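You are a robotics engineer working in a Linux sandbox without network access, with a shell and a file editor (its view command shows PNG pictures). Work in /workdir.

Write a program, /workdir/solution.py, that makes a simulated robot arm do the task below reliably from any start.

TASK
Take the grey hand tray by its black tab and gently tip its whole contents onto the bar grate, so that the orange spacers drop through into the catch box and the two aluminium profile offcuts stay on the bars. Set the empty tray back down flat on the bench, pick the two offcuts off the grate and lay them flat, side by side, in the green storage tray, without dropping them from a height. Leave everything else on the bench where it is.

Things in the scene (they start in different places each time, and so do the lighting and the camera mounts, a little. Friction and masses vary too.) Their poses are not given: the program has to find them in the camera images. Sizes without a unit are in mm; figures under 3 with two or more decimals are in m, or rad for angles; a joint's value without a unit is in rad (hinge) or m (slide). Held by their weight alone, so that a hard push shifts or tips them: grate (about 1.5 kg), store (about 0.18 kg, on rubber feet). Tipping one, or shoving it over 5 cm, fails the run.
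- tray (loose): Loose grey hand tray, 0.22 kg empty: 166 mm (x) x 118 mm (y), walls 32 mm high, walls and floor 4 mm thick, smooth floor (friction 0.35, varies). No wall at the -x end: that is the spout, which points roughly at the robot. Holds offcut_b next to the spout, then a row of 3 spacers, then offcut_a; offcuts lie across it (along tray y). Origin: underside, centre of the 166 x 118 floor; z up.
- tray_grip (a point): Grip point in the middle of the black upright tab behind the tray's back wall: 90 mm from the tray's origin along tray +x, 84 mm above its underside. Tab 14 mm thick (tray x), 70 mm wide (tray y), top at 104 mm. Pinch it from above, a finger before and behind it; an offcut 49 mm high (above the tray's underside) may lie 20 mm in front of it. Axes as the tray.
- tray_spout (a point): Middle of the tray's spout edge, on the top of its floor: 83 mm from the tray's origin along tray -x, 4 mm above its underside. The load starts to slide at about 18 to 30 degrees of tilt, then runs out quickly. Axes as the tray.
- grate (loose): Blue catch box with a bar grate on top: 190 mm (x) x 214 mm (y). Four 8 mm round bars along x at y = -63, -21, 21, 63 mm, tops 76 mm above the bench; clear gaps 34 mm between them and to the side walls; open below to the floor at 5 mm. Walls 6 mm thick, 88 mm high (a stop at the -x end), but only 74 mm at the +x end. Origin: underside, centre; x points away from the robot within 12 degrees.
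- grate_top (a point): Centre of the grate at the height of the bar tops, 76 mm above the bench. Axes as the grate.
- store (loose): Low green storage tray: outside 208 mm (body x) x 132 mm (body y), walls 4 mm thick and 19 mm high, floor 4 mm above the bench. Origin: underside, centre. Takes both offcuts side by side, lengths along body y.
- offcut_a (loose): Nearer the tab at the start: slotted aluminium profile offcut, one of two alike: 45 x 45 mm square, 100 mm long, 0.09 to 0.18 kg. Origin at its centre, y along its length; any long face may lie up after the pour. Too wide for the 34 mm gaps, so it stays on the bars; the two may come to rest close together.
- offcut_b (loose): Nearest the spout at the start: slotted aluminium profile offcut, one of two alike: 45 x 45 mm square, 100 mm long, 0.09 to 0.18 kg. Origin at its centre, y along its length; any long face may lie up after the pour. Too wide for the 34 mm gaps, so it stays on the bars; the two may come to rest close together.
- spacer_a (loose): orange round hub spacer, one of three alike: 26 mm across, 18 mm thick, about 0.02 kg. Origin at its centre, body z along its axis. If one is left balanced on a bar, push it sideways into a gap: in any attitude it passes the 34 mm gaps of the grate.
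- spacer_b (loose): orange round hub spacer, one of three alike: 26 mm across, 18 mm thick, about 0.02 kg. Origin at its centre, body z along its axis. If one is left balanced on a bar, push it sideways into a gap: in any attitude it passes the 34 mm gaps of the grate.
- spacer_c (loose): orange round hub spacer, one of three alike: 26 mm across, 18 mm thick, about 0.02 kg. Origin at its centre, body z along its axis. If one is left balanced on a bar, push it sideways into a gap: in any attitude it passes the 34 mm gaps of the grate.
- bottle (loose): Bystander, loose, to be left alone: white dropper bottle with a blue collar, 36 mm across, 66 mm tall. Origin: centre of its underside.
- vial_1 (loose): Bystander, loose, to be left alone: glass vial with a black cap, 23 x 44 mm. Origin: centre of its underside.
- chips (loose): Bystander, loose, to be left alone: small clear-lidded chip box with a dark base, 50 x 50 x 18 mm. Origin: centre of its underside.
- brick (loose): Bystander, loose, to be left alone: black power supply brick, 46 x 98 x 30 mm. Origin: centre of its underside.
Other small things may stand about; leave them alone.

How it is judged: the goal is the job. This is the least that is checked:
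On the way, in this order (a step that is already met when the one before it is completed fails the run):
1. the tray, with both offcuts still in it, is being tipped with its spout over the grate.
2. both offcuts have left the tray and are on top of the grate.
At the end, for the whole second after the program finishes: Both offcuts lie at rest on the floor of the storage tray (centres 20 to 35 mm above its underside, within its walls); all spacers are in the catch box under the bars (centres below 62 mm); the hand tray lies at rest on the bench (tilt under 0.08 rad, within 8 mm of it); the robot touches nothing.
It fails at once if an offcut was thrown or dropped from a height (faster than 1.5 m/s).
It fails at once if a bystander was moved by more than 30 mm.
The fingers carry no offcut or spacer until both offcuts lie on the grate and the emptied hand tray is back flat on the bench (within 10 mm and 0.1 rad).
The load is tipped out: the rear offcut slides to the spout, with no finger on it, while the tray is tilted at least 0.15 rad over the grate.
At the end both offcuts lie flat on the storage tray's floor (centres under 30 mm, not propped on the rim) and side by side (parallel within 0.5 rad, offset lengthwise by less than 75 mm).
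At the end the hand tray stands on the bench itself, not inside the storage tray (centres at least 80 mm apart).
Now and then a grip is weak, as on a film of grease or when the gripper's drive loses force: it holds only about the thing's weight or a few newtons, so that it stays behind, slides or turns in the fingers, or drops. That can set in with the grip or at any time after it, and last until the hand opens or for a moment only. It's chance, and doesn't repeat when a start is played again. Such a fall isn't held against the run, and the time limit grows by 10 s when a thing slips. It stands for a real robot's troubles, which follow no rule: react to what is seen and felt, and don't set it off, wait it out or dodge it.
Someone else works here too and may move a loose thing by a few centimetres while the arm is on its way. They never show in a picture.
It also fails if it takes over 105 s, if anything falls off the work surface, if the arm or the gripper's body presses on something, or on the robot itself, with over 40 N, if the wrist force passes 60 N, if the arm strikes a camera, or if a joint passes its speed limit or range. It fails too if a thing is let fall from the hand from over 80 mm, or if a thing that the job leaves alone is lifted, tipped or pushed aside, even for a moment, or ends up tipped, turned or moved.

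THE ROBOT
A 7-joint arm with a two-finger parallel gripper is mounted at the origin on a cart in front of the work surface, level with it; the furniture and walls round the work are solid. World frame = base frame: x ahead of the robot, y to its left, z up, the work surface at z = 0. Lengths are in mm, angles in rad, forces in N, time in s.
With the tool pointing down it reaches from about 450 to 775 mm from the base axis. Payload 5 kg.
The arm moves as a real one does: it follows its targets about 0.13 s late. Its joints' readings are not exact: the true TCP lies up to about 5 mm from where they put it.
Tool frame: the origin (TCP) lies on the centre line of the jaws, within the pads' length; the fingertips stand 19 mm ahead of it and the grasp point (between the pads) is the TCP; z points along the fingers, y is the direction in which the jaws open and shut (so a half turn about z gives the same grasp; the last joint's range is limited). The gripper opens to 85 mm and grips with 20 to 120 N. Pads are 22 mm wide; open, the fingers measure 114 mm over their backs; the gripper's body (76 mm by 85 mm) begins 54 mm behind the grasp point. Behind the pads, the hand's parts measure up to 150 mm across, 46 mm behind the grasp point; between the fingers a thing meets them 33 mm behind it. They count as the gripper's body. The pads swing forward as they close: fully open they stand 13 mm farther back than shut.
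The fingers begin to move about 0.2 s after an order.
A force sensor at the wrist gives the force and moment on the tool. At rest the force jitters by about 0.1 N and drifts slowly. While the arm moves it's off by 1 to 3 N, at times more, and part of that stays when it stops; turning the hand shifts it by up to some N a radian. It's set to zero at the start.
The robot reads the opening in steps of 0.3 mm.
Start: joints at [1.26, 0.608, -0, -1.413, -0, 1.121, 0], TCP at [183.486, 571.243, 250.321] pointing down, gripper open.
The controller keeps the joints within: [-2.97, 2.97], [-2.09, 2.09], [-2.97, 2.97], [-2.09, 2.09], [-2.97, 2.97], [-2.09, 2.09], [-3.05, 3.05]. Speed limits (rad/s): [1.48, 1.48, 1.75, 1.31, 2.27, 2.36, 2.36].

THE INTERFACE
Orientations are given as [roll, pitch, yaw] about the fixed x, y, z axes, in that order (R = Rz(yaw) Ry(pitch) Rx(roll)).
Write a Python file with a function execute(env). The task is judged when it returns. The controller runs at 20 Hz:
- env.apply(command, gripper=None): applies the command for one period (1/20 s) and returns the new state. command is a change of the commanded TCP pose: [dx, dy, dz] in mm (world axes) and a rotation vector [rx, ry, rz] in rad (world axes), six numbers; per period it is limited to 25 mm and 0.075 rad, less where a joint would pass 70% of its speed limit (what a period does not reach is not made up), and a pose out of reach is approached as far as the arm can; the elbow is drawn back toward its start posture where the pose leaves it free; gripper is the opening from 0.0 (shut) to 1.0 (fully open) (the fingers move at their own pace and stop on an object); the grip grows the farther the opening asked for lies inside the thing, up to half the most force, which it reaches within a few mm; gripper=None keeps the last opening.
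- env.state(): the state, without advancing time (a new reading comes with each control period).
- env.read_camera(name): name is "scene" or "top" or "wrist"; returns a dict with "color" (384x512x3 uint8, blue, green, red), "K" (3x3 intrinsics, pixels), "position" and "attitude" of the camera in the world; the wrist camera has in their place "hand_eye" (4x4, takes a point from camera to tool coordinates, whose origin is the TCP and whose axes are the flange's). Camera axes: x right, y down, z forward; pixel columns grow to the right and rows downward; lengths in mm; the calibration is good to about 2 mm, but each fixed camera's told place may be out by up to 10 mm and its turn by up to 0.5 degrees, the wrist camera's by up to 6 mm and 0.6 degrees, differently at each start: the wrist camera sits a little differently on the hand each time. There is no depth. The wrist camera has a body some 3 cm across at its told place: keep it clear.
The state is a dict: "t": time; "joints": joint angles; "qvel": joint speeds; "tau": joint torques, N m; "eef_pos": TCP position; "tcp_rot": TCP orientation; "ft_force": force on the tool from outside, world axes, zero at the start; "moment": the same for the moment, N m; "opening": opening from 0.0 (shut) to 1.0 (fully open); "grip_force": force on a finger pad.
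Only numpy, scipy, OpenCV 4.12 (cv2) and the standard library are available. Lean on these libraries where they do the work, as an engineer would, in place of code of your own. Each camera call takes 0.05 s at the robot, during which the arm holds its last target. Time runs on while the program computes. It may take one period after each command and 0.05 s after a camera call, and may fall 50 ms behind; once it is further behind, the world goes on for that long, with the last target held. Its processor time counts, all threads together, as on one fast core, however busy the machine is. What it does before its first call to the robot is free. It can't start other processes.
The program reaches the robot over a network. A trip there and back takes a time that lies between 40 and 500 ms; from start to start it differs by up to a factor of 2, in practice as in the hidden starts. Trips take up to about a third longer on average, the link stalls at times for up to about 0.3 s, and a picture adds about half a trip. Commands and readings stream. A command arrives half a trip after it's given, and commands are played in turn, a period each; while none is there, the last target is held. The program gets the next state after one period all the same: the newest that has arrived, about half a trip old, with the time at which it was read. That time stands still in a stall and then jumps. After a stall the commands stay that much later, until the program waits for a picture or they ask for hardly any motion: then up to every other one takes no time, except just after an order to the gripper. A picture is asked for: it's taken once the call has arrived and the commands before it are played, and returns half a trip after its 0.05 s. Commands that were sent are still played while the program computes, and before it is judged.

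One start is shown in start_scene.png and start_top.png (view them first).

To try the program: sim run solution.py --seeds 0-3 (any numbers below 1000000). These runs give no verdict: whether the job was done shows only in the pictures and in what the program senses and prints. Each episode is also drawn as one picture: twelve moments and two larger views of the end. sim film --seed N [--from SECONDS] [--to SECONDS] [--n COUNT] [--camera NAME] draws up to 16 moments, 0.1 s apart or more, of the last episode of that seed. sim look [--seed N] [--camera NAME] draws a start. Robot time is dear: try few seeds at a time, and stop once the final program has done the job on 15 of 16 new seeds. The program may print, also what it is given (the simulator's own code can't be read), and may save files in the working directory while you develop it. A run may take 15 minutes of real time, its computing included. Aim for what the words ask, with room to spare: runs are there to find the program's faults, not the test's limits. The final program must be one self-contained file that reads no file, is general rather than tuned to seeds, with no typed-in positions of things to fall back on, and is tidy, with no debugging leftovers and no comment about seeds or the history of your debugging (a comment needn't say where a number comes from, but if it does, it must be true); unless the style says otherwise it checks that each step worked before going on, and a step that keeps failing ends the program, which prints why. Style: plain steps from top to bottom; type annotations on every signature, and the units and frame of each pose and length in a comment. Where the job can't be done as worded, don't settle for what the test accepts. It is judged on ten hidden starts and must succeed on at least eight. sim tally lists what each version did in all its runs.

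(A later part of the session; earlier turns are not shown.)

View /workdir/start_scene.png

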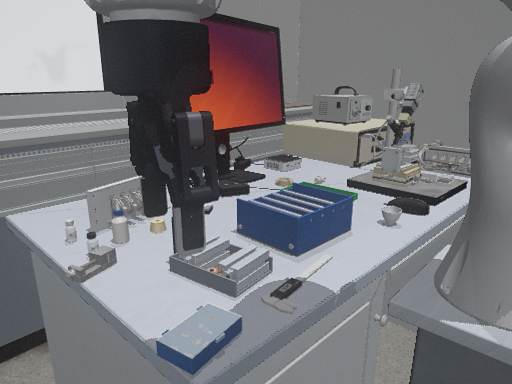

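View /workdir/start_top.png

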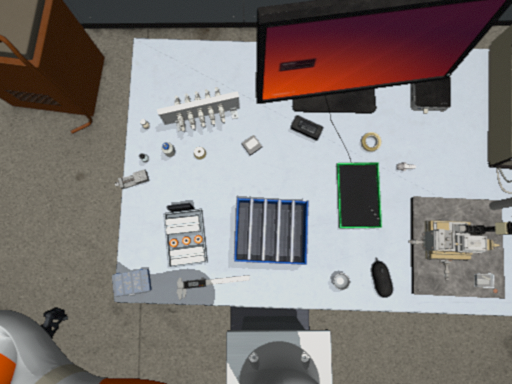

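```bash
cd /workdir && wc -l solution.py && sed -n 1,520p solution.py
```

```bash
cd /workdir && sed -n 520,1100p solution.py
```

```text
1080 solution.py
"""Tip the hand tray's load onto the grate, then lay both offcuts in the store.

Units: lengths in mm, angles in rad, forces in N, moments in N m, times in s.
A Pose takes points from a thing's own frame into the world (robot base) frame,
unless a comment names another frame. The frames of the tray, the grate and the
store are those of the task; an offcut's has its origin in the middle of its top
face and y along its length. `execute`, at the end, lists the steps of the job.
"""
from dataclasses import dataclass, field, replace
from heapq import merge
from itertools import islice, product
from typing import Any, Callable, Iterator, Optional, Sequence

import cv2
import numpy as np
from scipy.ndimage import map_coordinates
from scipy.optimize import least_squares
from scipy.spatial.transform import RigidTransform as Pose
from scipy.spatial.transform import Rotation, Slerp

Array = np.ndarray
State = dict[str, Any]
Score = Callable[[Array, float], Array]  # of a rectified image and its mm a pixel
Bands = Sequence[tuple[float, float, float]]  # (from mm, to mm, weight) along one axis


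def pose(x: float = 0, y: float = 0, z: float = 0, yaw: float = 0, tilt: float = 0) -> Pose:
    """Offset (mm) and yaw (rad) in a parent frame; `tilt` (rad) raises the +x end."""
    return Pose.from_components([x, y, z], Rotation.from_euler("yz", [-tilt, yaw]))


# The things, in mm, each in its own frame.
GRATE_SIZE = (190.0, 214.0, 88.0)
GRATE_LOW_WALL = 74.0
BAR_TOP = 76.0
BAR_YS = (-63.0, -21.0, 21.0, 63.0)
STORE_SIZE = (208.0, 132.0, 19.0)
STORE_WALL = 4.0
STORE_FLOOR = 4.0
TRAY_SIZE = (166.0, 118.0, 32.0)
TRAY_FLOOR = 4.0
TAB_THICKNESS = 14.0
TAB_TOP = pose(90, 0, 104)
TAB_GRIP = pose(90, 0, 84)
SPOUT = pose(-83, 0, 0)  # lower edge of the spout
OFFCUT_WIDTH = 45.0
OFFCUT_LENGTH = 100.0
SPACER_ROW = (26.0, 100.0)  # outline of the three spacers in the tray

# The robot.
PERIOD = 0.05  # s
FULL_OPENING = 85.0  # mm
FINGER_SPEED = 140.0  # mm/s, of the opening
PAD_WIDTH = 22.0  # mm, along tool x
FINGER_THICKNESS = 14.5  # mm, along tool y
TIP_AHEAD = 19.0  # mm from the TCP to the shut fingertips, along tool z
GRIP_STIFFNESS = 62.0  # N less grip for each mm more of commanded opening, as measured
SHOULDER = np.array([0.0, 0.0, 360.0])  # mm, world
WRIST = np.array([0.0, 0.0, -280.0])  # mm, tool frame
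UPPER_ARM, FOREARM = 420.0, 400.0  # mm
ELBOW_BEND = 2.05  # rad, the most that is asked of joint 4
ELBOW_SPEED = 0.8  # rad/s, below the speed at which the controller cuts commands short
# Tool pointing down, jaws along a thing's x axis, wrist camera on its +y side.
HAND = Pose.from_rotation(Rotation.from_euler("xyz", [np.pi, 0, np.pi / 2]))
TRAY_IN_HAND = (TAB_GRIP * HAND).inv()  # tool frame
SPOUT_IN_HAND = TRAY_IN_HAND * SPOUT  # tool frame

# How the job is done.
FAST, LADEN, GENTLE = 400.0, 280.0, 120.0  # mm/s, top speeds
OVER_WALLS = 110.0  # mm above the bench: a carried thing clears the grate
OVER_OFFCUTS = 134.0  # mm above the bench: it clears offcuts on the grate as well
POUR_HEIGHT = BAR_TOP + 5.0  # mm, spout above the bench
FRONT_POUR, BACK_POUR, POUR_END = -41.0, 50.0, 98.0  # mm, spout along grate x
HOLDING_TILT = 0.13  # rad, too little for the load to slide
POURING_TILTS = (0.42, 0.48, 0.54, 0.6)  # rad, tried in turn
GRIP_DEPTH = 9.0  # mm from an offcut's top down to the TCP
STORE_PITCH = 76.0  # mm between the offcuts' centres along store x
SET_DOWN_GAP = 1.0  # mm left under a thing when the fingers open
FIRM_GRIP = 35.0  # N, the least that a sound grip reaches
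EASED_GRIP = 8.0  # N, holds any of the things yet yields to a firm push
TAB_SCORE, OFFCUT_SCORE = 0.45, 0.48  # least template scores that count as a find
TRIES = 4
# How a fallen offcut may rest, flat or propped on a wall: how much higher (mm) than
# when flat the middle of its top then is, and its turns (rad) about its x and y axes.
FLAT = ((0.0, 0.0, 0.0),)
PROPPED = FLAT + ((-4, 0, 0), (15, 0, 0), (9, 0.17, 0), (9, -0.17, 0), (13, 0.3, 0), (13, -0.3, 0),
                  (5, 0, 0.35), (5, 0, -0.35))


class Setback(Exception):
    """A step did not work; it may be tried again after a fresh look."""


class Slip(Setback):
    """The thing in the hand is no longer held."""


class Failure(Exception):
    """The job cannot be finished."""


# ------------------------------------------------------------------ geometry

def yaw_of(frame: Pose) -> float:
    """Direction (rad) of the frame's x axis in its parent's xy plane."""
    matrix = frame.as_matrix()
    return float(np.arctan2(matrix[1, 0], matrix[0, 0]))


def at_height(frame: Pose, z: float) -> Pose:
    """The same pose with its origin at world height z (mm)."""
    return pose(z=z - frame.translation[2]) * frame


def corners(frame: Pose, size: Sequence[float]) -> Array:
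    """Corners (mm, parent frame) of a rectangle of `size` (mm) about the frame's origin."""
    signs = np.array([[-1, -1, 0], [1, -1, 0], [1, 1, 0], [-1, 1, 0]])
    return frame.apply(signs * [size[0] / 2, size[1] / 2, 0])


def overlap(first: Array, second: Array) -> float:
    """Area (mm2) that two convex outlines (mm, same frame) share, seen from above."""
    return cv2.intersectConvexConvex(np.float32(first[:, :2]), np.float32(second[:, :2]))[0]


def outline(offcut: Pose) -> Array:
    """Corners (mm, parent frame) of an offcut's top face."""
    return corners(offcut, (OFFCUT_WIDTH, OFFCUT_LENGTH))


def lies_over(frame: Pose, box: Pose, size: Sequence[float]) -> bool:
    """Whether the frame's origin lies within the outline (`size`, mm) of the box."""
    return bool(np.all(np.abs((box.inv() * frame).translation[:2]) < np.divide(size[:2], 2)))


def elbow_bend(tool: Pose) -> Array:
    """Bend (rad) of joint 4 that each tool pose needs."""
    span = np.linalg.norm(tool.apply(WRIST) - SHOULDER, axis=-1)  # mm, shoulder to wrist
    cosine = (span**2 - UPPER_ARM**2 - FOREARM**2) / (2 * UPPER_ARM * FOREARM)
    return np.arccos(np.clip(cosine, -1, 1))


# ------------------------------------------------------------------ pictures

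@dataclass
class Picture:
    color: Array  # blue, green, red; balanced so that the bench is grey
    K: Array  # intrinsics, pixels
    camera: Pose

    def project(self, points: Array) -> Array:
        """Pixels of world points (mm)."""
        rays = self.camera.apply(points, inverse=True) @ self.K.T
        return rays[:, :2] / rays[:, 2:]

    def on_plane(self, pixels: Array, z: float) -> Array:
        """World points (mm) at height z (mm) that the pixels show."""
        rays = np.c_[pixels, np.ones(len(pixels))] @ np.linalg.inv(self.K).T
        rays, eye = self.camera.rotation.apply(rays), self.camera.translation
        return eye + rays * (z - eye[2]) / rays[:, 2:]

    def rectify(self, image: Array, plane: Pose, half: int, scale: float) -> Array:
        """The image as if seen square on to the plane, `half` pixels of `scale` mm each way."""
        to_camera = (self.camera.inv() * plane).as_matrix()[:3, [0, 1, 3]]
        to_plane = np.array([[scale, 0, -half * scale], [0, scale, -half * scale], [0, 0, 1]])
        return cv2.warpPerspective(image, self.K @ to_camera @ to_plane, (2 * half + 1,) * 2,
                                   flags=cv2.INTER_LINEAR | cv2.WARP_INVERSE_MAP,
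                                   borderMode=cv2.BORDER_REPLICATE)

    def blue(self) -> Array:
        return self.color[..., 0] - self.color[..., 2]

    def green(self) -> Array:
        return self.color[..., 1] - np.maximum(self.color[..., 0], self.color[..., 2])

    def log_grey(self) -> Array:
        """Log brightness, weighted so that the blue and the green walls come out dark."""
        return np.log(0.3 * self.color[..., 1] + 0.7 * self.color[..., 2] + 10)

    def hue_mask(self, low: float, high: float, saturation: float) -> Array:
        """Pixels of a strong colour with a hue between `low` and `high` degrees."""
        hsv = cv2.cvtColor(self.color, cv2.COLOR_BGR2HSV)
        return cv2.inRange(hsv, (low, saturation, 40), (high, 1, 1000))

    def orange(self) -> Array:
        return self.hue_mask(5, 50, 0.38)


def white_balanced(color: Array) -> Array:
    """The picture scaled so that its bright parts, mostly the bench, come out grey."""
    samples = color[::8, ::8].reshape(-1, 3).astype(np.float32)
    darkest = samples.min(axis=1)
    white = np.median(samples[darkest >= np.percentile(darkest, 75)], axis=0)
    return color * (white.mean() / white)


# ------------------------------------------------------------------ the robot

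class Robot:
    """Moves the arm, works the gripper and takes pictures."""

    def __init__(self, env: Any) -> None:
        self.env = env
        self.state: State = env.state()
        self.target = self.measured()  # commanded tool pose
        self.mount = Pose.identity()  # true wrist camera in the frame of the told one
        self.opening = FULL_OPENING  # mm, commanded
        self.held_width = 0.0  # mm, of the thing in the hand; 0 if there is none
        self.at_rest = True

    def measured(self) -> Pose:
        """Tool pose in the newest reading."""
        return Pose.from_components(self.state["eef_pos"],
                                    Rotation.from_euler("xyz", self.state["tcp_rot"]))

    def gap(self) -> float:
        """Opening (mm) in the newest reading."""
        return self.state["opening"] * FULL_OPENING

    def step(self, tool: Pose) -> None:
        """Command a tool pose for one period and watch the thing in the hand."""
        shift = tool.translation - self.target.translation
        turn = (tool.rotation * self.target.rotation.inv()).as_rotvec()
        self.state = self.env.apply(np.r_[shift, turn], self.opening / FULL_OPENING)
        self.target = tool
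        if self.gap() < self.held_width - 6:
            self.held_width = 0.0
            raise Slip("the thing slipped out of the fingers")

    def wait(self, seconds: float, until: Callable[[], bool] = lambda: False) -> bool:
        """Hold still for `seconds`; returns True early once `until` holds."""
        for _ in range(round(seconds / PERIOD)):
            self.step(self.target)
            if until():
                return True
        return False

    def move(self, goal: Pose, speed: float = FAST, turn_speed: float = 1.1,
             carried: Pose = Pose.identity(), until: Callable[[], bool] = lambda: False) -> bool:
        """Take the frame `carried` (a pose in the tool frame) straight to `goal`.

        Speeds are in mm/s and rad/s. Stops and returns True once `until` holds.
        """
        start = self.target * carried
        turn = Slerp([0, 1], Rotation.concatenate([start.rotation, goal.rotation]))

        def path(shares: Array) -> Pose:
            places = start.translation + np.outer(shares, goal.translation - start.translation)
            return Pose.from_components(places, turn(shares)) * carried.inv()

        probe = path(np.linspace(0, 1, 11))
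        if elbow_bend(probe)[1:].max() > ELBOW_BEND + 0.03:
            raise Setback("a pose lies too near the robot's base to be reached")
        travel = 10 * np.linalg.norm(np.diff(probe.translation, axis=0), axis=1).max()  # mm
        bend = 10 * np.abs(np.diff(elbow_bend(probe))).max()  # rad
        angle = (goal.rotation * start.rotation.inv()).magnitude()  # rad
        cruise = np.pi / 2 * max(travel / speed, angle / turn_speed, bend / ELBOW_SPEED)  # s
        ramp = np.pi * np.sqrt(travel / (6 * speed))  # s, holds acceleration to 3 * speed a second
        count = int(max(cruise, ramp) / PERIOD) + 1
        tools = path((1 - np.cos(np.linspace(0, np.pi, count + 1)[1:])) / 2)
        self.at_rest = False
        for index in range(count):
            self.step(tools[index])
            if until():
                return True
        return False

    def rise(self, z: float, speed: float = FAST) -> None:
        """Go straight up to world height z (mm) if the TCP is below it."""
        if self.target.translation[2] < z:
            self.move(at_height(self.target, z), speed)

    def look(self, name: str = "wrist") -> Picture:
        """Take a picture with the arm at rest."""
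        if not self.at_rest:
            self.wait(0.25)
        shot = self.env.read_camera(name)
        self.state = self.env.state()
        if np.linalg.norm(self.measured().translation - self.target.translation) > 1.0:
            self.wait(0.5)  # still under way, or the controller cut some command short
            shot = self.env.read_camera(name)
            self.state = self.env.state()
            self.target = self.measured()
        if name == "wrist":
            camera = self.measured() * Pose.from_matrix(shot["hand_eye"]) * self.mount
        else:
            camera = Pose.from_components(shot["position"],
                                          Rotation.from_euler("xyz", shot["attitude"]))
        return Picture(white_balanced(shot["color"]), np.array(shot["K"]), camera)

    def set_opening(self, width: float) -> None:
        """Bring the fingers to `width` (mm), letting go of anything between them."""
        self.held_width, self.opening = 0.0, width
        if not self.wait(3.0, lambda: abs(self.gap() - width) < 2):
            raise Setback(f"the fingers stand at {self.gap():.0f} mm, not {width:.0f} mm")

    def grasp(self, width: float) -> None:
        """Shut the fingers on a thing `width` (mm) thick and check the hold."""
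        opening, self.opening = self.opening, width + 4
        self.wait((opening - self.opening) / FINGER_SPEED + PERIOD)
        for self.opening in np.arange(width + 4, width - 3, -0.7):  # mm; no snapping shut
            self.wait(PERIOD)
        self.opening = 0.0
        self.wait(1.5, lambda: self.gap() < width - 6
                  or (self.gap() < width + 2 and self.state["grip_force"] > FIRM_GRIP))
        gap, force = self.gap(), self.state["grip_force"]
        if abs(gap - width) > 3 or force < FIRM_GRIP:
            self.set_opening(opening)
            raise Setback(f"poor hold: {force:.0f} N at {gap:.0f} mm")
        self.held_width, self.at_rest = gap, True

    def ease_grip(self, force: float) -> None:
        """Open the fingers by the hair's breadth that lowers the grip to about `force` (N)."""
        before = self.state["grip_force"]
        if before > force + 3:
            self.opening = max(self.opening, self.gap() - 0.4) + (before - force) / GRIP_STIFFNESS
            self.wait(0.8, lambda: self.state["grip_force"] < before - 2)
            self.wait(0.1)

    def set_down(self, goal: Pose, opening: float) -> None:
        """Lower the held thing to the tool pose `goal` and open to `opening` (mm).

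        The grip is eased first, so that a thing that hangs low in the fingers
        slides back up in them rather than being pressed into its support.
        """
        self.move(at_height(goal, min(goal.translation[2] + 30, self.target.translation[2])), LADEN)
        for force in (25.0, EASED_GRIP, EASED_GRIP):
            self.ease_grip(force)
        self.move(goal, 60, until=lambda: self.state["ft_force"][2] > 8)
        self.wait(0.1)
        self.set_opening(opening)


# ------------------------------------------------------------------ finding the grate and the store

def find_blob(picture: Picture, mask: Array, size: Sequence[float], z: float, name: str) -> Pose:
    """Rough bench pose of the blob whose outline at height z (mm) has `size` (mm)."""
    mask = cv2.morphologyEx(mask, cv2.MORPH_CLOSE, np.ones((7, 7), np.uint8))
    misfit, best = 45.0, None  # mm
    for contour in cv2.findContours(mask, cv2.RETR_EXTERNAL, cv2.CHAIN_APPROX_SIMPLE)[0]:
        points = np.float32(picture.on_plane(contour[:, 0], z)[:, :2])
        (x, y), sides, degrees = cv2.minAreaRect(points)
        quarters = round(degrees / 90)
        error = np.abs(np.roll(sides, quarters) - size[:2]).sum()
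        if error < misfit and x > 0 and np.hypot(x, y) < 775:
            misfit, best = error, pose(x, y, 0, np.radians(degrees - 90 * quarters))
    if best is None:
        raise Failure(f"the top camera does not show the {name}")
    return best


@dataclass
class Edges:
    """Points of a box's silhouette and where a picture shows them."""
    points: Array  # mm, box frame
    pixels: Array
    normals: Array  # unit vectors in the picture, across the edge

    def errors(self, picture: Picture, box: Pose) -> Array:
        """Distance (pixels) of each seen edge from that of a box at the given pose."""
        return np.sum((picture.project(box.apply(self.points)) - self.pixels) * self.normals, axis=1)


def silhouette(eye: Array, size: Sequence[float]) -> tuple[Array, Array, Array]:
    """Points (mm) on a box's silhouette from `eye` (mm), tangents and outward directions.

    All are in the box's frame.
    """
    bounds = np.array([[-size[0] / 2, -size[1] / 2, 0], [size[0] / 2, size[1] / 2, size[2]]])
    rows = []
    for along, side_i, side_j in product(range(3), (0, 1), (0, 1)):
        i, j = (along + 1) % 3, (along + 2) % 3
        point, outward = np.zeros(3), np.zeros(3)
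        point[[i, j]] = bounds[side_i, i], bounds[side_j, j]
        outward[[i, j]] = 2 * side_i - 1, 2 * side_j - 1
        facing = (eye - point) * outward > 0
        if facing[i] == facing[j]:
            continue
        if size == GRATE_SIZE and along == 1 and side_i and side_j:
            point[2] = GRATE_LOW_WALL
        for place in np.arange(bounds[0, along] + 3, bounds[1, along] - 2, 4):
            point[along] = place
            rows.append([point.copy(), np.eye(3)[along], outward])
    return tuple(np.swapaxes(rows, 0, 1))


def seek_edges(picture: Picture, tint: Array, box: Pose, size: Sequence[float], reach: int) -> Edges:
    """Find where the box's tint ends, within `reach` pixels of its expected silhouette."""
    points, tangents, outward = silhouette(box.apply(picture.camera.translation, inverse=True), size)
    pixels = picture.project(box.apply(points))
    along = picture.project(box.apply(points + tangents)) - pixels
    away = picture.project(box.apply(points + outward)) - pixels
    normals = along[:, ::-1] * [1, -1] / np.linalg.norm(along, axis=1, keepdims=True)
    normals *= np.sign(np.sum(normals * away, axis=1, keepdims=True))
    offsets = np.arange(-reach, reach + 0.1, 0.25)  # pixels

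    def profile(shift: float) -> Array:
        spots = pixels[:, None] + (offsets + shift)[:, None] * normals[:, None]
        return map_coordinates(tint, [spots[..., 1], spots[..., 0]], order=1, cval=np.nan)

    drop = np.nan_to_num(profile(-1) - profile(1)) * (profile(2.5) < 12)
    seen = drop.max(axis=1) > 8
    found = pixels + offsets[drop.argmax(axis=1), None] * normals
    return Edges(points[seen], found[seen], normals[seen])


def fit_box(picture: Picture, tint: Array, guess: Pose, size: Sequence[float],
            free_height: bool = False) -> tuple[Pose, Edges]:
    """Pose of the tinted box near `guess`, and the edge points that agree with it."""
    box = guess
    for reach in (60, 30, 10, 4):
        edges = seek_edges(picture, tint, box, size, reach)
        if len(edges.points) < 25:
            raise Setback("too little of the grate or the store is in view")
        lift = float(free_height and reach <= 10)

        def moved(change: Array) -> Pose:
            return box * pose(change[0], change[1], lift * change[2], change[3] / 100)

        fit = least_squares(lambda change: np.r_[edges.errors(picture, moved(change)), change / 100],
                            np.zeros(4), loss="soft_l1", f_scale=reach / 10, ftol=1e-3)
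        box = moved(fit.x)
    good = np.abs(edges.errors(picture, box)) < 1.5
    spread = np.linalg.eigvalsh(edges.normals[good].T @ edges.normals[good])
    if good.sum() < 25 or spread[0] < 4:
        raise Setback("the outline of the grate or the store does not fit the picture")
    return box, Edges(edges.points[good], edges.pixels[good], edges.normals[good])


# ------------------------------------------------------------------ finding the tray and the offcuts

def band_filter(image: Array, across: Bands, along: Bands, scale: float) -> Array:
    """Weighted means of a rectified image (`scale` mm a pixel) over bands in x and in y."""
    kernels = []
    for bands in (across, along):
        half = int(np.abs(np.array(bands)[:, :2]).max() / scale) + 1
        places = np.arange(-half, half + 1)
        covers = [np.clip(np.minimum(places - low / scale, high / scale - places) + 0.5, 0, 1)
                  for low, high, _ in bands]
        kernels.append(sum(band[2] * cover / cover.sum() for band, cover in zip(bands, covers)))
    return cv2.sepFilter2D(image, -1, *kernels)


def mirrored(*bands: tuple[float, float, float]) -> Bands:
    """The bands and their mirror images, sharing the weight."""
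    return [band for low, high, weight in bands
            for band in ((low, high, weight / 2), (-high, -low, weight / 2))]


def edge_strength(view: Array, scale: float) -> tuple[Array, Array]:
    """Strength (0 to 1) of straight edges across x and across y in a rectified log image."""
    across_x = np.abs(cv2.blur(cv2.Scharr(view, -1, 1, 0), (1, int(20 / scale) | 1))) / 16
    across_y = np.abs(cv2.blur(cv2.Scharr(view, -1, 0, 1), (int(9 / scale) | 1, 1))) / 16
    return across_x / (across_x + 0.05), across_y / (across_y + 0.05)


def offcut_score(view: Array, scale: float) -> Array:
    """Likeness to an offcut's top: two plain strips with sharp edges and a slot between."""
    across_x, across_y = edge_strength(view, scale)
    length = [(-47, 47, 1)]
    sides = band_filter(across_x, mirrored((21.5, 23.5, 0.45), (4, 6, 0.25), (9, 19, -0.7)), length, scale)
    ends = band_filter(across_y, mirrored((7, 21, 1)), mirrored((49, 51, 0.5), (0, 46, -0.7)), scale)
    bright_slot = band_filter(view, mirrored((0, 4, 1), (9, 19, -1)), length, scale)  # as on a bar
    return sides + ends - np.clip(bright_slot - 0.1, 0, 0.3)


def light_offcut_score(view: Array, scale: float) -> Array:
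    """Likeness to an offcut's top on a dark ground: in the tray, the store or on the grate."""
    beside = band_filter(view, mirrored((8, 20, 1), (25, 34, -1)), [(-47, 47, 1)], scale)
    beyond = band_filter(view, mirrored((8, 20, 1)), mirrored((35, 47, 1), (53, 60, -1)), scale)
    return offcut_score(view, scale) + 0.12 * (np.tanh(2 * (beside + beyond)) - 0.5)


def tab_score(view: Array, scale: float) -> Array:
    """Likeness to the tab's top: black, with something lighter behind it and at both ends."""
    back = band_filter(view, [(-7, 7, -0.5), (3, 7, -0.25), (7, 11, 0.5)], [(-35, 35, 1)], scale)
    ends = band_filter(view, [(-7, 7, 1)], mirrored((35, 39, 0.5), (31, 35, -0.25)), scale)
    return back + ends


def rim_score(picture: Picture, tray: Pose) -> float:
    """How plainly (0 to 1) the picture shows both side walls of a tray at this pose."""
    view = picture.rectify(picture.log_grey(), tray * pose(z=TRAY_SIZE[2]), 90, 1.0)
    profile = edge_strength(view, 1.0)[1][:, 20:160].mean(axis=1)
    from_wall = np.abs(np.abs(np.arange(-90, 91)) - TRAY_SIZE[1] / 2)  # mm
    return float(min(side.max() for side in np.split(profile[from_wall <= 2], 2)))


def search(picture: Picture, image: Array, score: Score, centre: Pose,
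           reach: float, yaws: Array, scale: float) -> Iterator[tuple[float, Pose]]:
    """Scored poses of a flat template, best first, in the xy plane of `centre`.

    They lie within `reach` (mm) and `yaws` (rad) of it, on a grid of `scale` mm.
    """
    inner, margin = int(reach / scale), int(62 / scale)
    hits = []
    for yaw in yaws:
        plane = centre * pose(yaw=yaw)
        scores = score(picture.rectify(image, plane, inner + margin, scale), scale)
        scores = scores[margin:-margin, margin:-margin].copy()
        for _ in range(3):
            _, value, _, spot = cv2.minMaxLoc(scores)
            cv2.circle(scores, spot, int(20 / scale), -1, cv2.FILLED)
            hits.append((value, plane, (np.array(spot) - inner) * scale))
    for value, plane, shift in sorted(hits, key=lambda hit: -hit[0]):
        yield value, plane * pose(*shift)


def find_tray(picture: Picture, guess: Pose, reach: float, turn: float) -> Optional[Pose]:
    """Pose of a level tray whose tab is within `reach` (mm) and `turn` (rad) of the guess."""
    value = picture.color.max(axis=2)
    black = np.percentile(cv2.blur(picture.rectify(value, guess * TAB_TOP, 60, 1.0), (5, 5)), 2)
    lightness = np.clip((value - black) / (0.35 * (np.percentile(value, 90) - black)), 0, 1)
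    yaws = np.arange(-turn, turn + 0.01, 0.05)
    for _, rough in islice(search(picture, lightness, tab_score, guess * TAB_TOP, reach, yaws, 1.5), 8):
        score, tab = next(search(picture, lightness, tab_score, rough, 3, np.linspace(-0.05, 0.05, 11), 0.75))
        if score > TAB_SCORE and rim_score(picture, tab * TAB_TOP.inv()) > 0.3:
            return tab * TAB_TOP.inv()
    return None
```

```text


def weakest_edge(view: Array) -> float:
    """Strength (0 to 1) of the faintest edge round an offcut's top, given its `close_up`."""
    across_x, across_y = edge_strength(view, 0.75)
    sides = [band_filter(across_x, [(x - 1, x + 1, 1)], [(-47, 47, 1)], 0.75) for x in (-22.5, 22.5)]
    ends = [band_filter(across_y, mirrored((7, 21, 1)), [(y - 1, y + 1, 1)], 0.75) for y in (-50, 50)]
    return min(edge[75, 75] for edge in sides + ends)


def close_up(picture: Picture, offcut: Pose) -> Array:
    """Log brightness of an offcut's top against that of the lit bench, 0.75 mm a pixel."""
    image = picture.log_grey()
    return picture.rectify(image, offcut, 75, 0.75) - np.float32(np.percentile(image[::4, ::4], 90))


def find_offcuts(picture: Picture, ground: Pose, reach: float, turn: float,
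                 fallen: bool = False) -> list[Pose]:
    """Offcuts that rest on the level plane `ground`, within `reach` (mm) and `turn` (rad) of it.

    Those that have `fallen` may be propped up, and may lie on the light bench.
    """
    image, eye = picture.log_grey(), picture.camera.translation
    score, rises, postures = (offcut_score, (-2, 9), PROPPED) if fallen else (light_offcut_score, (0,), FLAT)
    searches = [search(picture, image, score, ground * pose(z=OFFCUT_WIDTH + rise), reach,
                       np.arange(-turn, turn, 0.055), 1.5) for rise in rises]
    found: list[Pose] = []
    tried: list[Pose] = []
    for value, rough in islice(merge(*searches, key=lambda hit: -hit[0]), 60):
        if value < OFFCUT_SCORE - 0.1 or len(found) == 2 or len(tried) == 5:
            break
        if (any(overlap(outline(rough), outline(other)) > 500 for other in found)
                or any(overlap(outline(rough), outline(other)) > 3600 for other in tried)):
            continue
        view = close_up(picture, rough)
        if view[15:135, 50:100].mean() < -1.2 or weakest_edge(view) < 0.12:
            continue  # too dark for aluminium, or open on one side
        tried.append(rough)
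        sight = rough.translation - eye  # mm, world
        fits = []
        for rise, pitch, roll in postures:
            middle = eye + sight * (ground.translation[2] + OFFCUT_WIDTH + rise - eye[2]) / sight[2]
            guess = Pose.from_components(middle, rough.rotation * Rotation.from_euler("xy", [pitch, roll]))
            fits.append(next(search(picture, image, score, guess, 6, np.linspace(-0.04, 0.04, 5), 0.75)))
        value, offcut = max(fits, key=lambda fit: fit[0])
        if value > OFFCUT_SCORE and weakest_edge(close_up(picture, offcut)) > 0.27:
            found.append(offcut)
    return found


def offcuts_in_tray(picture: Picture, tray: Pose) -> int:
    """How many offcuts lie in the tray. Its walls can look like one, so the slot has to show."""
    count = 0
    for offcut in find_offcuts(picture, tray * pose(z=TRAY_FLOOR), 75, 0.25):
        across_x, _ = edge_strength(close_up(picture, offcut), 0.75)
        slot = band_filter(across_x, mirrored((4, 6, 1)), [(-47, 47, 1)], 0.75)[75, 75]
        count += lies_over(offcut, tray, (TRAY_SIZE[0], 30)) and slot > 0.25
    return count


def spacers_in_tray(picture: Picture, tray: Pose) -> Optional[Array]:
    """Middle (x, y in mm, tray frame) of the spacers that show in the tray, if any do."""
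    view = picture.rectify(picture.orange(), tray * pose(z=20), 80, 1.0)[25:136]
    rows, columns = np.nonzero(view > 127)
    return np.array([columns.mean() - 80, rows.mean() - 55]) if len(rows) > 100 else None


# ------------------------------------------------------------------ step 1: find the things

@dataclass
class Bench:
    """World poses of the things, as last seen."""
    tray: Pose
    grate: Pose
    store: Pose
    spacers: Optional[Array] = None  # mm, tray frame: their middle when the tray was gripped
    stored: list[Pose] = field(default_factory=list)  # offcuts that lie as they should
    mislaid: bool = False  # an offcut has been dropped or has not come to lie as it should


def survey_from_above(robot: Robot) -> Bench:
    """Rough poses of the tray, the grate and the store from the top camera."""
    picture = robot.look("top")
    return Bench(
        tray=find_blob(picture, picture.orange(), SPACER_ROW, 22, "hand tray's spacers"),
        grate=find_blob(picture, picture.hue_mask(200, 240, 0.45), GRATE_SIZE, GRATE_SIZE[2], "grate"),
        store=find_blob(picture, picture.hue_mask(100, 170, 0.4), STORE_SIZE, STORE_SIZE[2], "store"))


def calibrate_wrist_camera(robot: Robot, bench: Bench) -> None:
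    """Solve for the camera's mount and the grate's pose from three turns of the hand."""
    views = []
    for yaw, height in ((-1.2, 270), (-0.6, 260), (0.0, 250)):  # rad and mm, grate frame
        robot.move(bench.grate * pose(z=height, yaw=yaw) * pose(9, -5) * HAND)
        picture = robot.look()
        grate, edges = fit_box(picture, picture.blue(), bench.grate, GRATE_SIZE, free_height=True)
        bench.grate = grate
        views.append((picture, edges))

    def unpack(values: Array) -> tuple[Pose, Pose]:
        """Grate pose and mount correction from values in mm and hundredths of a rad."""
        return (grate * pose(*values[:3], values[3] / 100),
                Pose.from_components(values[4:7], Rotation.from_rotvec(values[7:] / 100)))

    def errors(values: Array) -> Array:
        box, mount = unpack(values)
        seen = [edges.errors(replace(picture, camera=picture.camera * mount), box)
                for picture, edges in views]
        return np.concatenate(seen + [values[4:7] / 4, values[7:] / 0.6])

    fit = least_squares(errors, np.zeros(10), ftol=1e-4)
    bench.grate, mount = unpack(fit.x)
    if np.sqrt(np.mean(fit.fun**2)) > 0.7 or np.linalg.norm(mount.translation) > 12:
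        raise Setback("the three views of the grate disagree")
    robot.mount = mount
    bench.tray = at_height(bench.tray, bench.grate.translation[2])
    bench.store = at_height(bench.store, bench.grate.translation[2])


# ------------------------------------------------------------------ step 2: empty the tray

def locate_tray(robot: Robot, bench: Bench, dropped: bool) -> Picture:
    """Find the tray with the wrist camera; returns the picture that shows it."""
    if dropped:
        bench.tray = seek_fallen_tray(robot, bench)
    robot.rise(bench.tray.translation[2] + 150)
    robot.opening = FULL_OPENING
    robot.move(bench.tray * pose(35, -45, 190) * HAND)
    picture = robot.look()
    tray = find_tray(picture, bench.tray, 60, 0.5)
    if tray is None and not dropped:
        return locate_tray(robot, bench, dropped=True)
    if tray is None:
        raise Setback("the tray is not where it seemed to be")
    bench.tray = tray
    return picture


def seek_fallen_tray(robot: Robot, bench: Bench) -> Pose:
    """Search widely for the tray, on the bench and on the grate."""
    guess = at_height(bench.tray, bench.grate.translation[2])
    robot.rise(300)
    robot.opening = FULL_OPENING
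    robot.move(guess * pose(20, -40, 300) * HAND)
    picture = robot.look()
    for level in (0, BAR_TOP, GRATE_SIZE[2]):  # mm above the bench
        tray = find_tray(picture, guess * pose(z=level), 110, 1.0)
        if tray is not None:
            return tray
    raise Setback("the tray is not to be seen standing level")


def tray_sag(robot: Robot, bench: Bench, picture: Picture) -> float:
    """How much lower (mm, at most) the spout hangs in the hand than when it was gripped.

    The camera sees the spacers at a slant, so they seem to shift as the tray slides down.
    """
    if bench.spacers is None:
        return 0.0
    spacers = spacers_in_tray(picture, robot.target * TRAY_IN_HAND)
    return np.inf if spacers is None else 2.3 * float(np.linalg.norm(spacers - bench.spacers))


def pick_up_tray(robot: Robot, bench: Bench) -> None:
    """Take a last look from just above the tab, grip it and lift the tray."""
    robot.opening = 70.0
    robot.move(bench.tray * TAB_GRIP * pose(z=48) * HAND)
    if find_tray(robot.look(), bench.tray, 4, 0.05) is None:
        raise Setback("the tray has been moved")
    grip = bench.tray * TAB_GRIP * HAND
    robot.move(grip, LADEN)
    robot.grasp(TAB_THICKNESS)
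    bench.spacers = spacers_in_tray(robot.look(), bench.tray)
    robot.move(pose(z=15) * grip, GENTLE)
    if tray_sag(robot, bench, robot.look()) > 5 or robot.state["grip_force"] < FIRM_GRIP:
        robot.set_down(pose(z=SET_DOWN_GAP) * grip, 70.0)
        raise Setback("the tray did not come up firmly")


def tip(robot: Robot, bench: Bench, x: float, z: float, tilt: float, speed: float = GENTLE,
        turn_speed: float = 0.3) -> None:
    """Take the spout to x, z (mm, grate frame) with the tray tilted by `tilt` (rad).

    Where the elbow could not bend that far, the spout stays farther from the robot.
    """
    while elbow_bend(bench.grate * pose(x, 0, z, tilt=tilt) * SPOUT_IN_HAND.inv()) > ELBOW_BEND:
        x += 2
    if robot.move(bench.grate * pose(x, 0, z, tilt=tilt), speed, turn_speed, SPOUT_IN_HAND,
                  until=lambda: robot.state["ft_force"][2] > 6):
        raise Setback("the tray has touched something")


def pour(robot: Robot, bench: Bench, offcuts: int) -> None:
    """Tip the load out in two goes, so that a finger fits between the offcuts afterwards."""
    clear = OVER_WALLS if offcuts == 2 else OVER_OFFCUTS  # mm above the bench
    robot.rise(bench.grate.translation[2] + clear + TAB_GRIP.translation[2], LADEN)
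    tip(robot, bench, FRONT_POUR, clear, 0.1, LADEN)
    picture = robot.look()
    sag = tray_sag(robot, bench, picture)
    if sag > 16:
        raise Setback("the tray has slid in the fingers")
    bench.grate, _ = fit_box(picture, picture.blue(), bench.grate, GRATE_SIZE)
    height, tilt = POUR_HEIGHT + sag, POURING_TILTS[0]  # mm above the bench, rad
    if offcuts == 2:
        # The front offcut slides to the stop and holds back the rest of the load.
        # The spout draws back as it dips, so as not to wedge the load against the stop.
        tip(robot, bench, FRONT_POUR, height, HOLDING_TILT, 70)
        for tilt in POURING_TILTS:
            x = FRONT_POUR + 18 * (tilt - HOLDING_TILT)  # mm, grate frame
            tip(robot, bench, x, height, tilt, turn_speed=0.24)
            robot.wait(0.2)
            spacers = spacers_in_tray(robot.look(), robot.target * TRAY_IN_HAND)
            if spacers is None or spacers[0] < -45:
                break
        else:
            raise Failure("the load does not slide")
        tip(robot, bench, x, height, HOLDING_TILT, turn_speed=0.5)
    else:
        tip(robot, bench, BACK_POUR, clear, HOLDING_TILT)
    # The spacers drop through and the rear offcut is laid on the bars as the tray draws back.
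    tip(robot, bench, BACK_POUR, height, HOLDING_TILT)
    tip(robot, bench, BACK_POUR, height, tilt + 0.02, turn_speed=0.24)
    robot.wait(0.2)
    tip(robot, bench, POUR_END, height, POURING_TILTS[-1], 60)
    robot.wait(0.2)
    tip(robot, bench, POUR_END, OVER_OFFCUTS + sag, POURING_TILTS[-1] - 0.1, LADEN, 0.5)


def put_tray_down(robot: Robot, bench: Bench, home: Pose) -> None:
    """Stand the tray at `home`, or beside it if the grate has come too close."""
    aside = bench.grate.rotation.apply([0, 3.0, 0]) * np.sign((bench.grate.inv() * home).translation[1])
    while overlap(corners(home * pose(7), np.add(TRAY_SIZE, (26, 12, 0))), corners(bench.grate, GRATE_SIZE)) > 0:
        home = pose(*aside) * home
    clear = bench.grate.translation[2] + OVER_OFFCUTS  # mm, world height of the spout
    robot.rise(clear + (robot.target.translation - (robot.target * SPOUT_IN_HAND).translation)[2], LADEN)
    robot.move(at_height(home * SPOUT, clear), 320, 0.6, SPOUT_IN_HAND)
    robot.set_down(home * TAB_GRIP * pose(z=SET_DOWN_GAP) * HAND, 50.0)
    bench.tray = home


def empty_tray(robot: Robot, bench: Bench) -> None:
    """Pour the tray out over the grate and see it standing empty on the bench."""
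    home = bench.tray
    offcuts, poured, dropped = 2, False, False
    for _ in range(2 * TRIES):
        try:
            picture = locate_tray(robot, bench, dropped)
            on_bench = bench.tray.translation[2] < bench.grate.translation[2] + 10
            if on_bench:
                home = bench.tray
            if poured:
                offcuts = 0
            elif bench.spacers is not None:  # the tray has been lifted before
                offcuts = offcuts_in_tray(picture, bench.tray)
            loaded = offcuts > 0 or spacers_in_tray(picture, bench.tray) is not None
            if on_bench and not loaded:
                return
            dropped = False
            pick_up_tray(robot, bench)
            if loaded:
                pour(robot, bench, offcuts)
                poured = True
            put_tray_down(robot, bench, home)
        except Setback as setback:
            print(f"Emptying the tray: {setback}.")
            if robot.held_width:
                put_tray_down(robot, bench, home)
            elif isinstance(setback, Slip):
                fallen = robot.measured() * TRAY_IN_HAND
                bench.tray = pose(*fallen.translation[:2], bench.grate.translation[2], yaw_of(fallen))
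                dropped = True
    raise Failure("the tray could not be emptied and stood on the bench")


# ------------------------------------------------------------------ step 3: store the offcuts

def offcuts_on_grate(robot: Robot, bench: Bench) -> list[Pose]:
    """Look down on the grate; returns the offcuts on it."""
    robot.opening = FULL_OPENING
    robot.move(bench.grate * pose(0, -20, 250) * HAND)
    picture = robot.look()
    bench.grate, _ = fit_box(picture, picture.blue(), bench.grate, GRATE_SIZE)
    # Poses along the bars are left out, since the bars themselves look like that.
    offcuts = find_offcuts(picture, bench.grate * pose(z=BAR_TOP), 90, 1.4)
    if bench.mislaid and len(offcuts) + len(bench.stored) < 2:
        offcuts = find_offcuts(picture, bench.grate * pose(z=BAR_TOP), 90, 1.4, fallen=True)
    return [offcut for offcut in offcuts if lies_over(offcut, bench.grate, GRATE_SIZE)]


def lies_well(offcut: Pose, store: Pose) -> bool:
    """Whether the offcut lies across the store, to one side, where no wall can prop it up."""
    relative = store.inv() * offcut
    x, y, _ = np.abs(relative.translation)  # mm, store frame
    return bool(18 < x < 60 and y < 5 and abs(np.sin(yaw_of(relative))) < 0.12)


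def inspect_store(robot: Robot, bench: Bench) -> Picture:
    """Look into the store and note the offcuts that lie well in it."""
    robot.opening = FULL_OPENING
    robot.move(bench.store * pose(0, -20, 185) * HAND)
    picture = robot.look()
    bench.store, _ = fit_box(picture, picture.green(), bench.store, STORE_SIZE)
    offcuts = find_offcuts(picture, bench.store * pose(z=STORE_FLOOR), 70, 0.25)
    bench.stored = [offcut for offcut in offcuts if lies_well(offcut, bench.store)]
    return picture


def offcuts_astray(robot: Robot, bench: Bench) -> list[Pose]:
    """Search the store, then the bench between it and the grate, for a fallen offcut."""

    def astray(picture: Picture, ground: Pose) -> list[Pose]:
        return [offcut for offcut in find_offcuts(picture, ground, 130, np.pi / 2, fallen=True)
                if not lies_over(offcut, bench.grate, GRATE_SIZE)
                and not any(overlap(outline(offcut), outline(other)) > 2000 for other in bench.stored)]

    picture = inspect_store(robot, bench)
    if len(bench.stored) == 2:
        return []
    offcuts = astray(picture, bench.store * pose(z=STORE_FLOOR))
    if not offcuts:
        between = bench.store * pose(0, STORE_SIZE[1] / 2 + 30, STORE_FLOOR)
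        robot.move(between * pose(0, -40, 240) * HAND)
        offcuts = astray(robot.look(), between)
    return offcuts


def within_wrist_range(offcut: Pose) -> Pose:
    """The offcut's pose, turned end for end if that suits the last joint's range better."""
    bearing = np.arctan2(offcut.translation[1], offcut.translation[0])  # rad, world
    return offcut if np.cos(yaw_of(offcut) - bearing + 0.3) > 0 else offcut * pose(yaw=np.pi)


def leaned_to_reach(tool: Pose) -> Pose:
    """The tool pose, leaned about its x axis if the elbow cannot bend enough otherwise."""
    for lean, sign in product(np.arange(0, 0.33, 0.02), (1, -1)):
        leaned = tool * Pose.from_rotation(Rotation.from_euler("x", sign * lean))
        if elbow_bend(leaned) <= ELBOW_BEND:
            return leaned
    raise Setback("an offcut lies too near the robot's base")


@dataclass
class Pick:
    """A way to grip an offcut."""
    offcut: Pose
    grip: Pose  # tool pose in the offcut's frame
    play: float  # mm between each open finger and the offcut
    draw: float  # mm it must be drawn along its x axis before an upright hand can reach it

    def merit(self) -> float:
        return self.play - abs(self.grip.translation[1]) / 5 - self.draw / 4


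def has_room(pick: Pick, others: Sequence[Pose], grate: Pose) -> bool:
    """Whether the fingers keep clear of the other offcuts and of the grate's walls."""
    middle = pick.offcut * pose(pick.draw / 2, pick.grip.translation[1])
    span = OFFCUT_WIDTH + 2 * (pick.play + FINGER_THICKNESS + 2) + pick.draw  # mm, swept by the fingers
    if pick.offcut.translation[2] < grate.translation[2] + GRATE_SIZE[2]:
        if overlap(corners(middle, (span + 40, 2 * PAD_WIDTH)), corners(grate, GRATE_SIZE)) > 0:
            return False
    swept = [corners(middle, (span, PAD_WIDTH + 6)), outline(pick.offcut * pose(pick.draw))]
    return not any(overlap(shape, outline(other)) > 0 for other in others
                   for shape in (swept if pick.draw else swept[:1]))


def best_pick(bench: Bench, offcuts: Sequence[Pose]) -> Optional[Pick]:
    """The easiest way to grip one of the offcuts, if there is any."""
    picks = []
    draws = np.arange(0.0, 90.0, 3.0)  # mm
    plays = (18.0 if bench.mislaid else 12.0, 12.0, 8.0, 5.0, 3.0)  # mm
    for offcut, along in product(offcuts, (0, 12, -12, 24, -24, 36, -36)):
        others = [other for other in [*offcuts, *bench.stored] if other is not offcut]
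        offcut, grip = within_wrist_range(offcut), pose(0, along, -GRIP_DEPTH) * HAND
        reachable = elbow_bend(offcut * Pose.from_translation(np.outer(draws, [1, 0, 0])) * grip) <= ELBOW_BEND
        if reachable.any():
            options = (Pick(offcut, grip, play, draws[reachable][0]) for play in plays)
            picks += [pick for pick in options if has_room(pick, others, bench.grate)]
    return max(picks, key=Pick.merit, default=None)


def push(robot: Robot, start: Pose, distance: float) -> None:
    """Lower the shut fingertips to `start` and sweep them `distance` (mm) along its y axis."""
    tips = start * pose(z=TIP_AHEAD)
    robot.opening = 0.0
    robot.move(pose(z=60) * leaned_to_reach(tips * HAND))
    robot.set_opening(0.0)

    def blocked() -> bool:
        return np.linalg.norm(robot.state["ft_force"]) > 10

    if not robot.move(leaned_to_reach(tips * HAND), 60, until=blocked):
        robot.move(leaned_to_reach(tips * pose(y=distance) * HAND), 45, until=blocked)
        robot.wait(0.15)
    robot.move(pose(z=70) * robot.target)


def stagger(robot: Robot, bench: Bench, offcuts: Sequence[Pose]) -> None:
    """Push one of two offcuts that lie too close lengthwise, to free its end for the fingers."""
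    offcut = max(offcuts, key=lambda each: (bench.grate.inv() * each).translation[0])
    neighbour = min(offcuts, key=lambda each: (bench.grate.inv() * each).translation[0])
    offcut, neighbour = within_wrist_range(offcut), within_wrist_range(neighbour)
    lead = (neighbour.inv() * offcut).translation[1]  # mm, along the offcuts
    direction = np.sign(lead if abs(lead) > 10 else (offcut.inv() * bench.grate).translation[1]) or 1.0
    start = offcut * pose(0, -direction * (OFFCUT_LENGTH / 2 + PAD_WIDTH / 2 + 6), -24)
    push(robot, start, direction * (6 + max(36 - direction * lead, 12)))


def hover_over_offcut(robot: Robot, bench: Bench, offcuts: Sequence[Pose]) -> Pick:
    """Choose an offcut and bring the open fingers just above where it is last seen to be."""
    for _ in range(TRIES):
        pick = best_pick(bench, offcuts)
        if pick is None:
            if len(offcuts) == 2:
                stagger(robot, bench, offcuts)
            raise Setback("there was no room for the fingers")
        on_grate = lies_over(pick.offcut, bench.grate, GRATE_SIZE)
        # From here the camera looks down past both ends of the offcut.
        above = leaned_to_reach(pose(z=40) * pick.offcut * pose(0, -28, -GRIP_DEPTH) * HAND)
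        robot.opening = OFFCUT_WIDTH + 2 * pick.play
        if not on_grate:
            robot.move(at_height(above, robot.target.translation[2]))
        robot.move(above)
        level = bench.grate * pose(z=BAR_TOP) if on_grate else bench.store * pose(z=STORE_FLOOR)
        ground = pose(*pick.offcut.translation[:2], level.translation[2], yaw_of(pick.offcut))
        seen = find_offcuts(robot.look(), ground, 30, 0.3, fallen=bench.mislaid)
        if not seen:
            break
        if np.linalg.norm((seen[0].translation - pick.offcut.translation)[:2]) < min(pick.play, 6):
            return replace(pick, offcut=seen[0])
        offcuts = [seen[0]] + [other for other in offcuts
                               if np.linalg.norm(other.translation - pick.offcut.translation) > 1]
    raise Setback("the offcut is not where it was")


def pick_up_offcut(robot: Robot, bench: Bench, offcuts: Sequence[Pose]) -> Pose:
    """Lift the offcut that is easiest to grip; returns the tool's pose in its frame."""
    pick = hover_over_offcut(robot, bench, offcuts)
    robot.set_opening(robot.opening)
    astride = leaned_to_reach(pick.offcut * pick.grip)
    robot.move(pose(z=34) * astride)
    if robot.move(astride, 35 if bench.mislaid else GENTLE,
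                  until=lambda: robot.state["ft_force"][2] > 6):
        robot.move(pose(z=40) * robot.target)
        raise Setback("a finger has met something")
    if pick.draw:
        robot.move(pick.offcut * pose(pick.draw) * pick.grip, 70, 0.4)
    robot.grasp(OFFCUT_WIDTH)
    ends = [corners(end, (OFFCUT_WIDTH + 20, OFFCUT_LENGTH + 20)) for end in
            (robot.target * pick.grip.inv(), free_slot(bench))]
    way = cv2.convexHull(np.float32(np.vstack(ends)[:, :2]))[:, 0]  # mm, world
    in_the_way = sum(overlap(way, outline(offcut)) > 0 for offcut in offcuts) > 1
    clear = OVER_OFFCUTS if in_the_way else OVER_WALLS  # mm above the bench
    robot.rise(bench.grate.translation[2] + clear + OFFCUT_WIDTH - GRIP_DEPTH, LADEN)
    return pick.grip


def free_slot(bench: Bench) -> Pose:
    """World pose for the next offcut, beside any that lies in the store."""
    x = STORE_PITCH / 2  # mm, store frame
    if bench.stored:
        taken = (bench.store.inv() * bench.stored[0]).translation[0]
        x = -np.copysign(max(STORE_PITCH - abs(taken), x), taken)
    return bench.store * pose(x, 0, STORE_FLOOR + OFFCUT_WIDTH)


def lay_in_store(robot: Robot, bench: Bench, grip: Pose) -> None:
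    """Carry the held offcut to the store, look once more and lay it on the floor."""
    height = robot.target.translation[2]  # mm, world
    robot.move(at_height(free_slot(bench) * pose(y=-20) * HAND, height), 300)
    picture = robot.look()
    bench.store, _ = fit_box(picture, picture.green(), bench.store, STORE_SIZE, free_height=True)
    if bench.stored:
        bench.stored = find_offcuts(picture, bench.store * pose(z=STORE_FLOOR), 80, 0.25) or bench.stored
    robot.move(at_height(free_slot(bench) * grip, height - 20), LADEN)
    robot.set_down(free_slot(bench) * pose(z=SET_DOWN_GAP) * grip, OFFCUT_WIDTH + 14)


def next_offcuts(robot: Robot, bench: Bench, grate_first: bool) -> list[Pose]:
    """Account for both offcuts; returns those to move next, a fallen one before any other."""
    on_grate = offcuts_on_grate(robot, bench) if grate_first else []
    if len(on_grate) + len(bench.stored) >= 2:
        return on_grate
    astray = offcuts_astray(robot, bench)
    if astray or len(bench.stored) == 2:
        return astray
    on_grate = offcuts_on_grate(robot, bench)
    if not on_grate or (bench.mislaid and len(on_grate) + len(bench.stored) < 2):
        raise Setback("an offcut is nowhere to be seen")
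    return on_grate


def store_offcuts(robot: Robot, bench: Bench) -> None:
    """Move offcuts until both are seen lying side by side in the store."""
    grate_first = True
    for _ in range(2 * TRIES):
        try:
            robot.rise(bench.grate.translation[2] + 160)
            offcuts = next_offcuts(robot, bench, grate_first)
            if offcuts:
                count = len(bench.stored)
                lay_in_store(robot, bench, pick_up_offcut(robot, bench, offcuts))
                robot.rise(bench.store.translation[2] + 100)
                inspect_store(robot, bench)
                grate_first = len(bench.stored) > count
                bench.mislaid = not grate_first
            if len(bench.stored) == 2:
                return
        except Setback as setback:
            print(f"Storing the offcuts: {setback}.")
            if robot.held_width:
                raise Failure("the offcut in the hand cannot be put down") from setback
            bench.mislaid |= isinstance(setback, Slip)
            grate_first = lies_over(robot.measured(), bench.grate, np.add(GRATE_SIZE, 30))
    raise Failure("the offcuts could not both be laid in the store")


# ------------------------------------------------------------------ step 4: clear the bars

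def clear_bars(robot: Robot, bench: Bench) -> None:
    """Push any spacer that is balanced on a bar into a gap."""
    for _ in range(TRIES + 1):
        robot.opening = FULL_OPENING
        robot.move(bench.grate * pose(0, -10, 240) * HAND)
        picture = robot.look()
        bench.grate, _ = fit_box(picture, picture.blue(), bench.grate, GRATE_SIZE)
        # A bar hides a spacer below it, so orange on its centre line lies on top.
        view = picture.rectify(picture.orange(), bench.grate * pose(z=BAR_TOP - 4), 110, 1.0)
        on_bars = [(y, np.flatnonzero(view[int(110 + y), 21:206] > 127) - 89) for y in BAR_YS]
        y, xs = max(on_bars, key=lambda bar: len(bar[1]))  # mm, grate frame
        if len(xs) < 5:
            return
        x = xs[xs < xs[0] + 32].mean()
        robot.opening = 0.0
        push(robot, bench.grate * pose(x, y - np.sign(y) * 33, BAR_TOP + 8), np.sign(y) * 29)
    raise Failure("a spacer stays on the bars")


# ------------------------------------------------------------------ the job

def with_retries(step: Callable[[Robot, Bench], None], robot: Robot, bench: Bench) -> None:
    """Run a step again after a setback, a few times at most."""
    for _ in range(TRIES):
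        try:
            return step(robot, bench)
        except Setback as setback:
            print(f"{step.__name__}: {setback}.")
    raise Failure(f"{step.__name__} keeps failing")


def execute(env: Any) -> None:
    cv2.setNumThreads(1)
    robot = Robot(env)
    try:
        bench = survey_from_above(robot)
        with_retries(calibrate_wrist_camera, robot, bench)
        empty_tray(robot, bench)
        store_offcuts(robot, bench)
        with_retries(clear_bars, robot, bench)
        print("Done: both offcuts lie in the store and the bars are clear.")
    except (Setback, Failure) as reason:
        print(f"Stopped: {reason}.")
```

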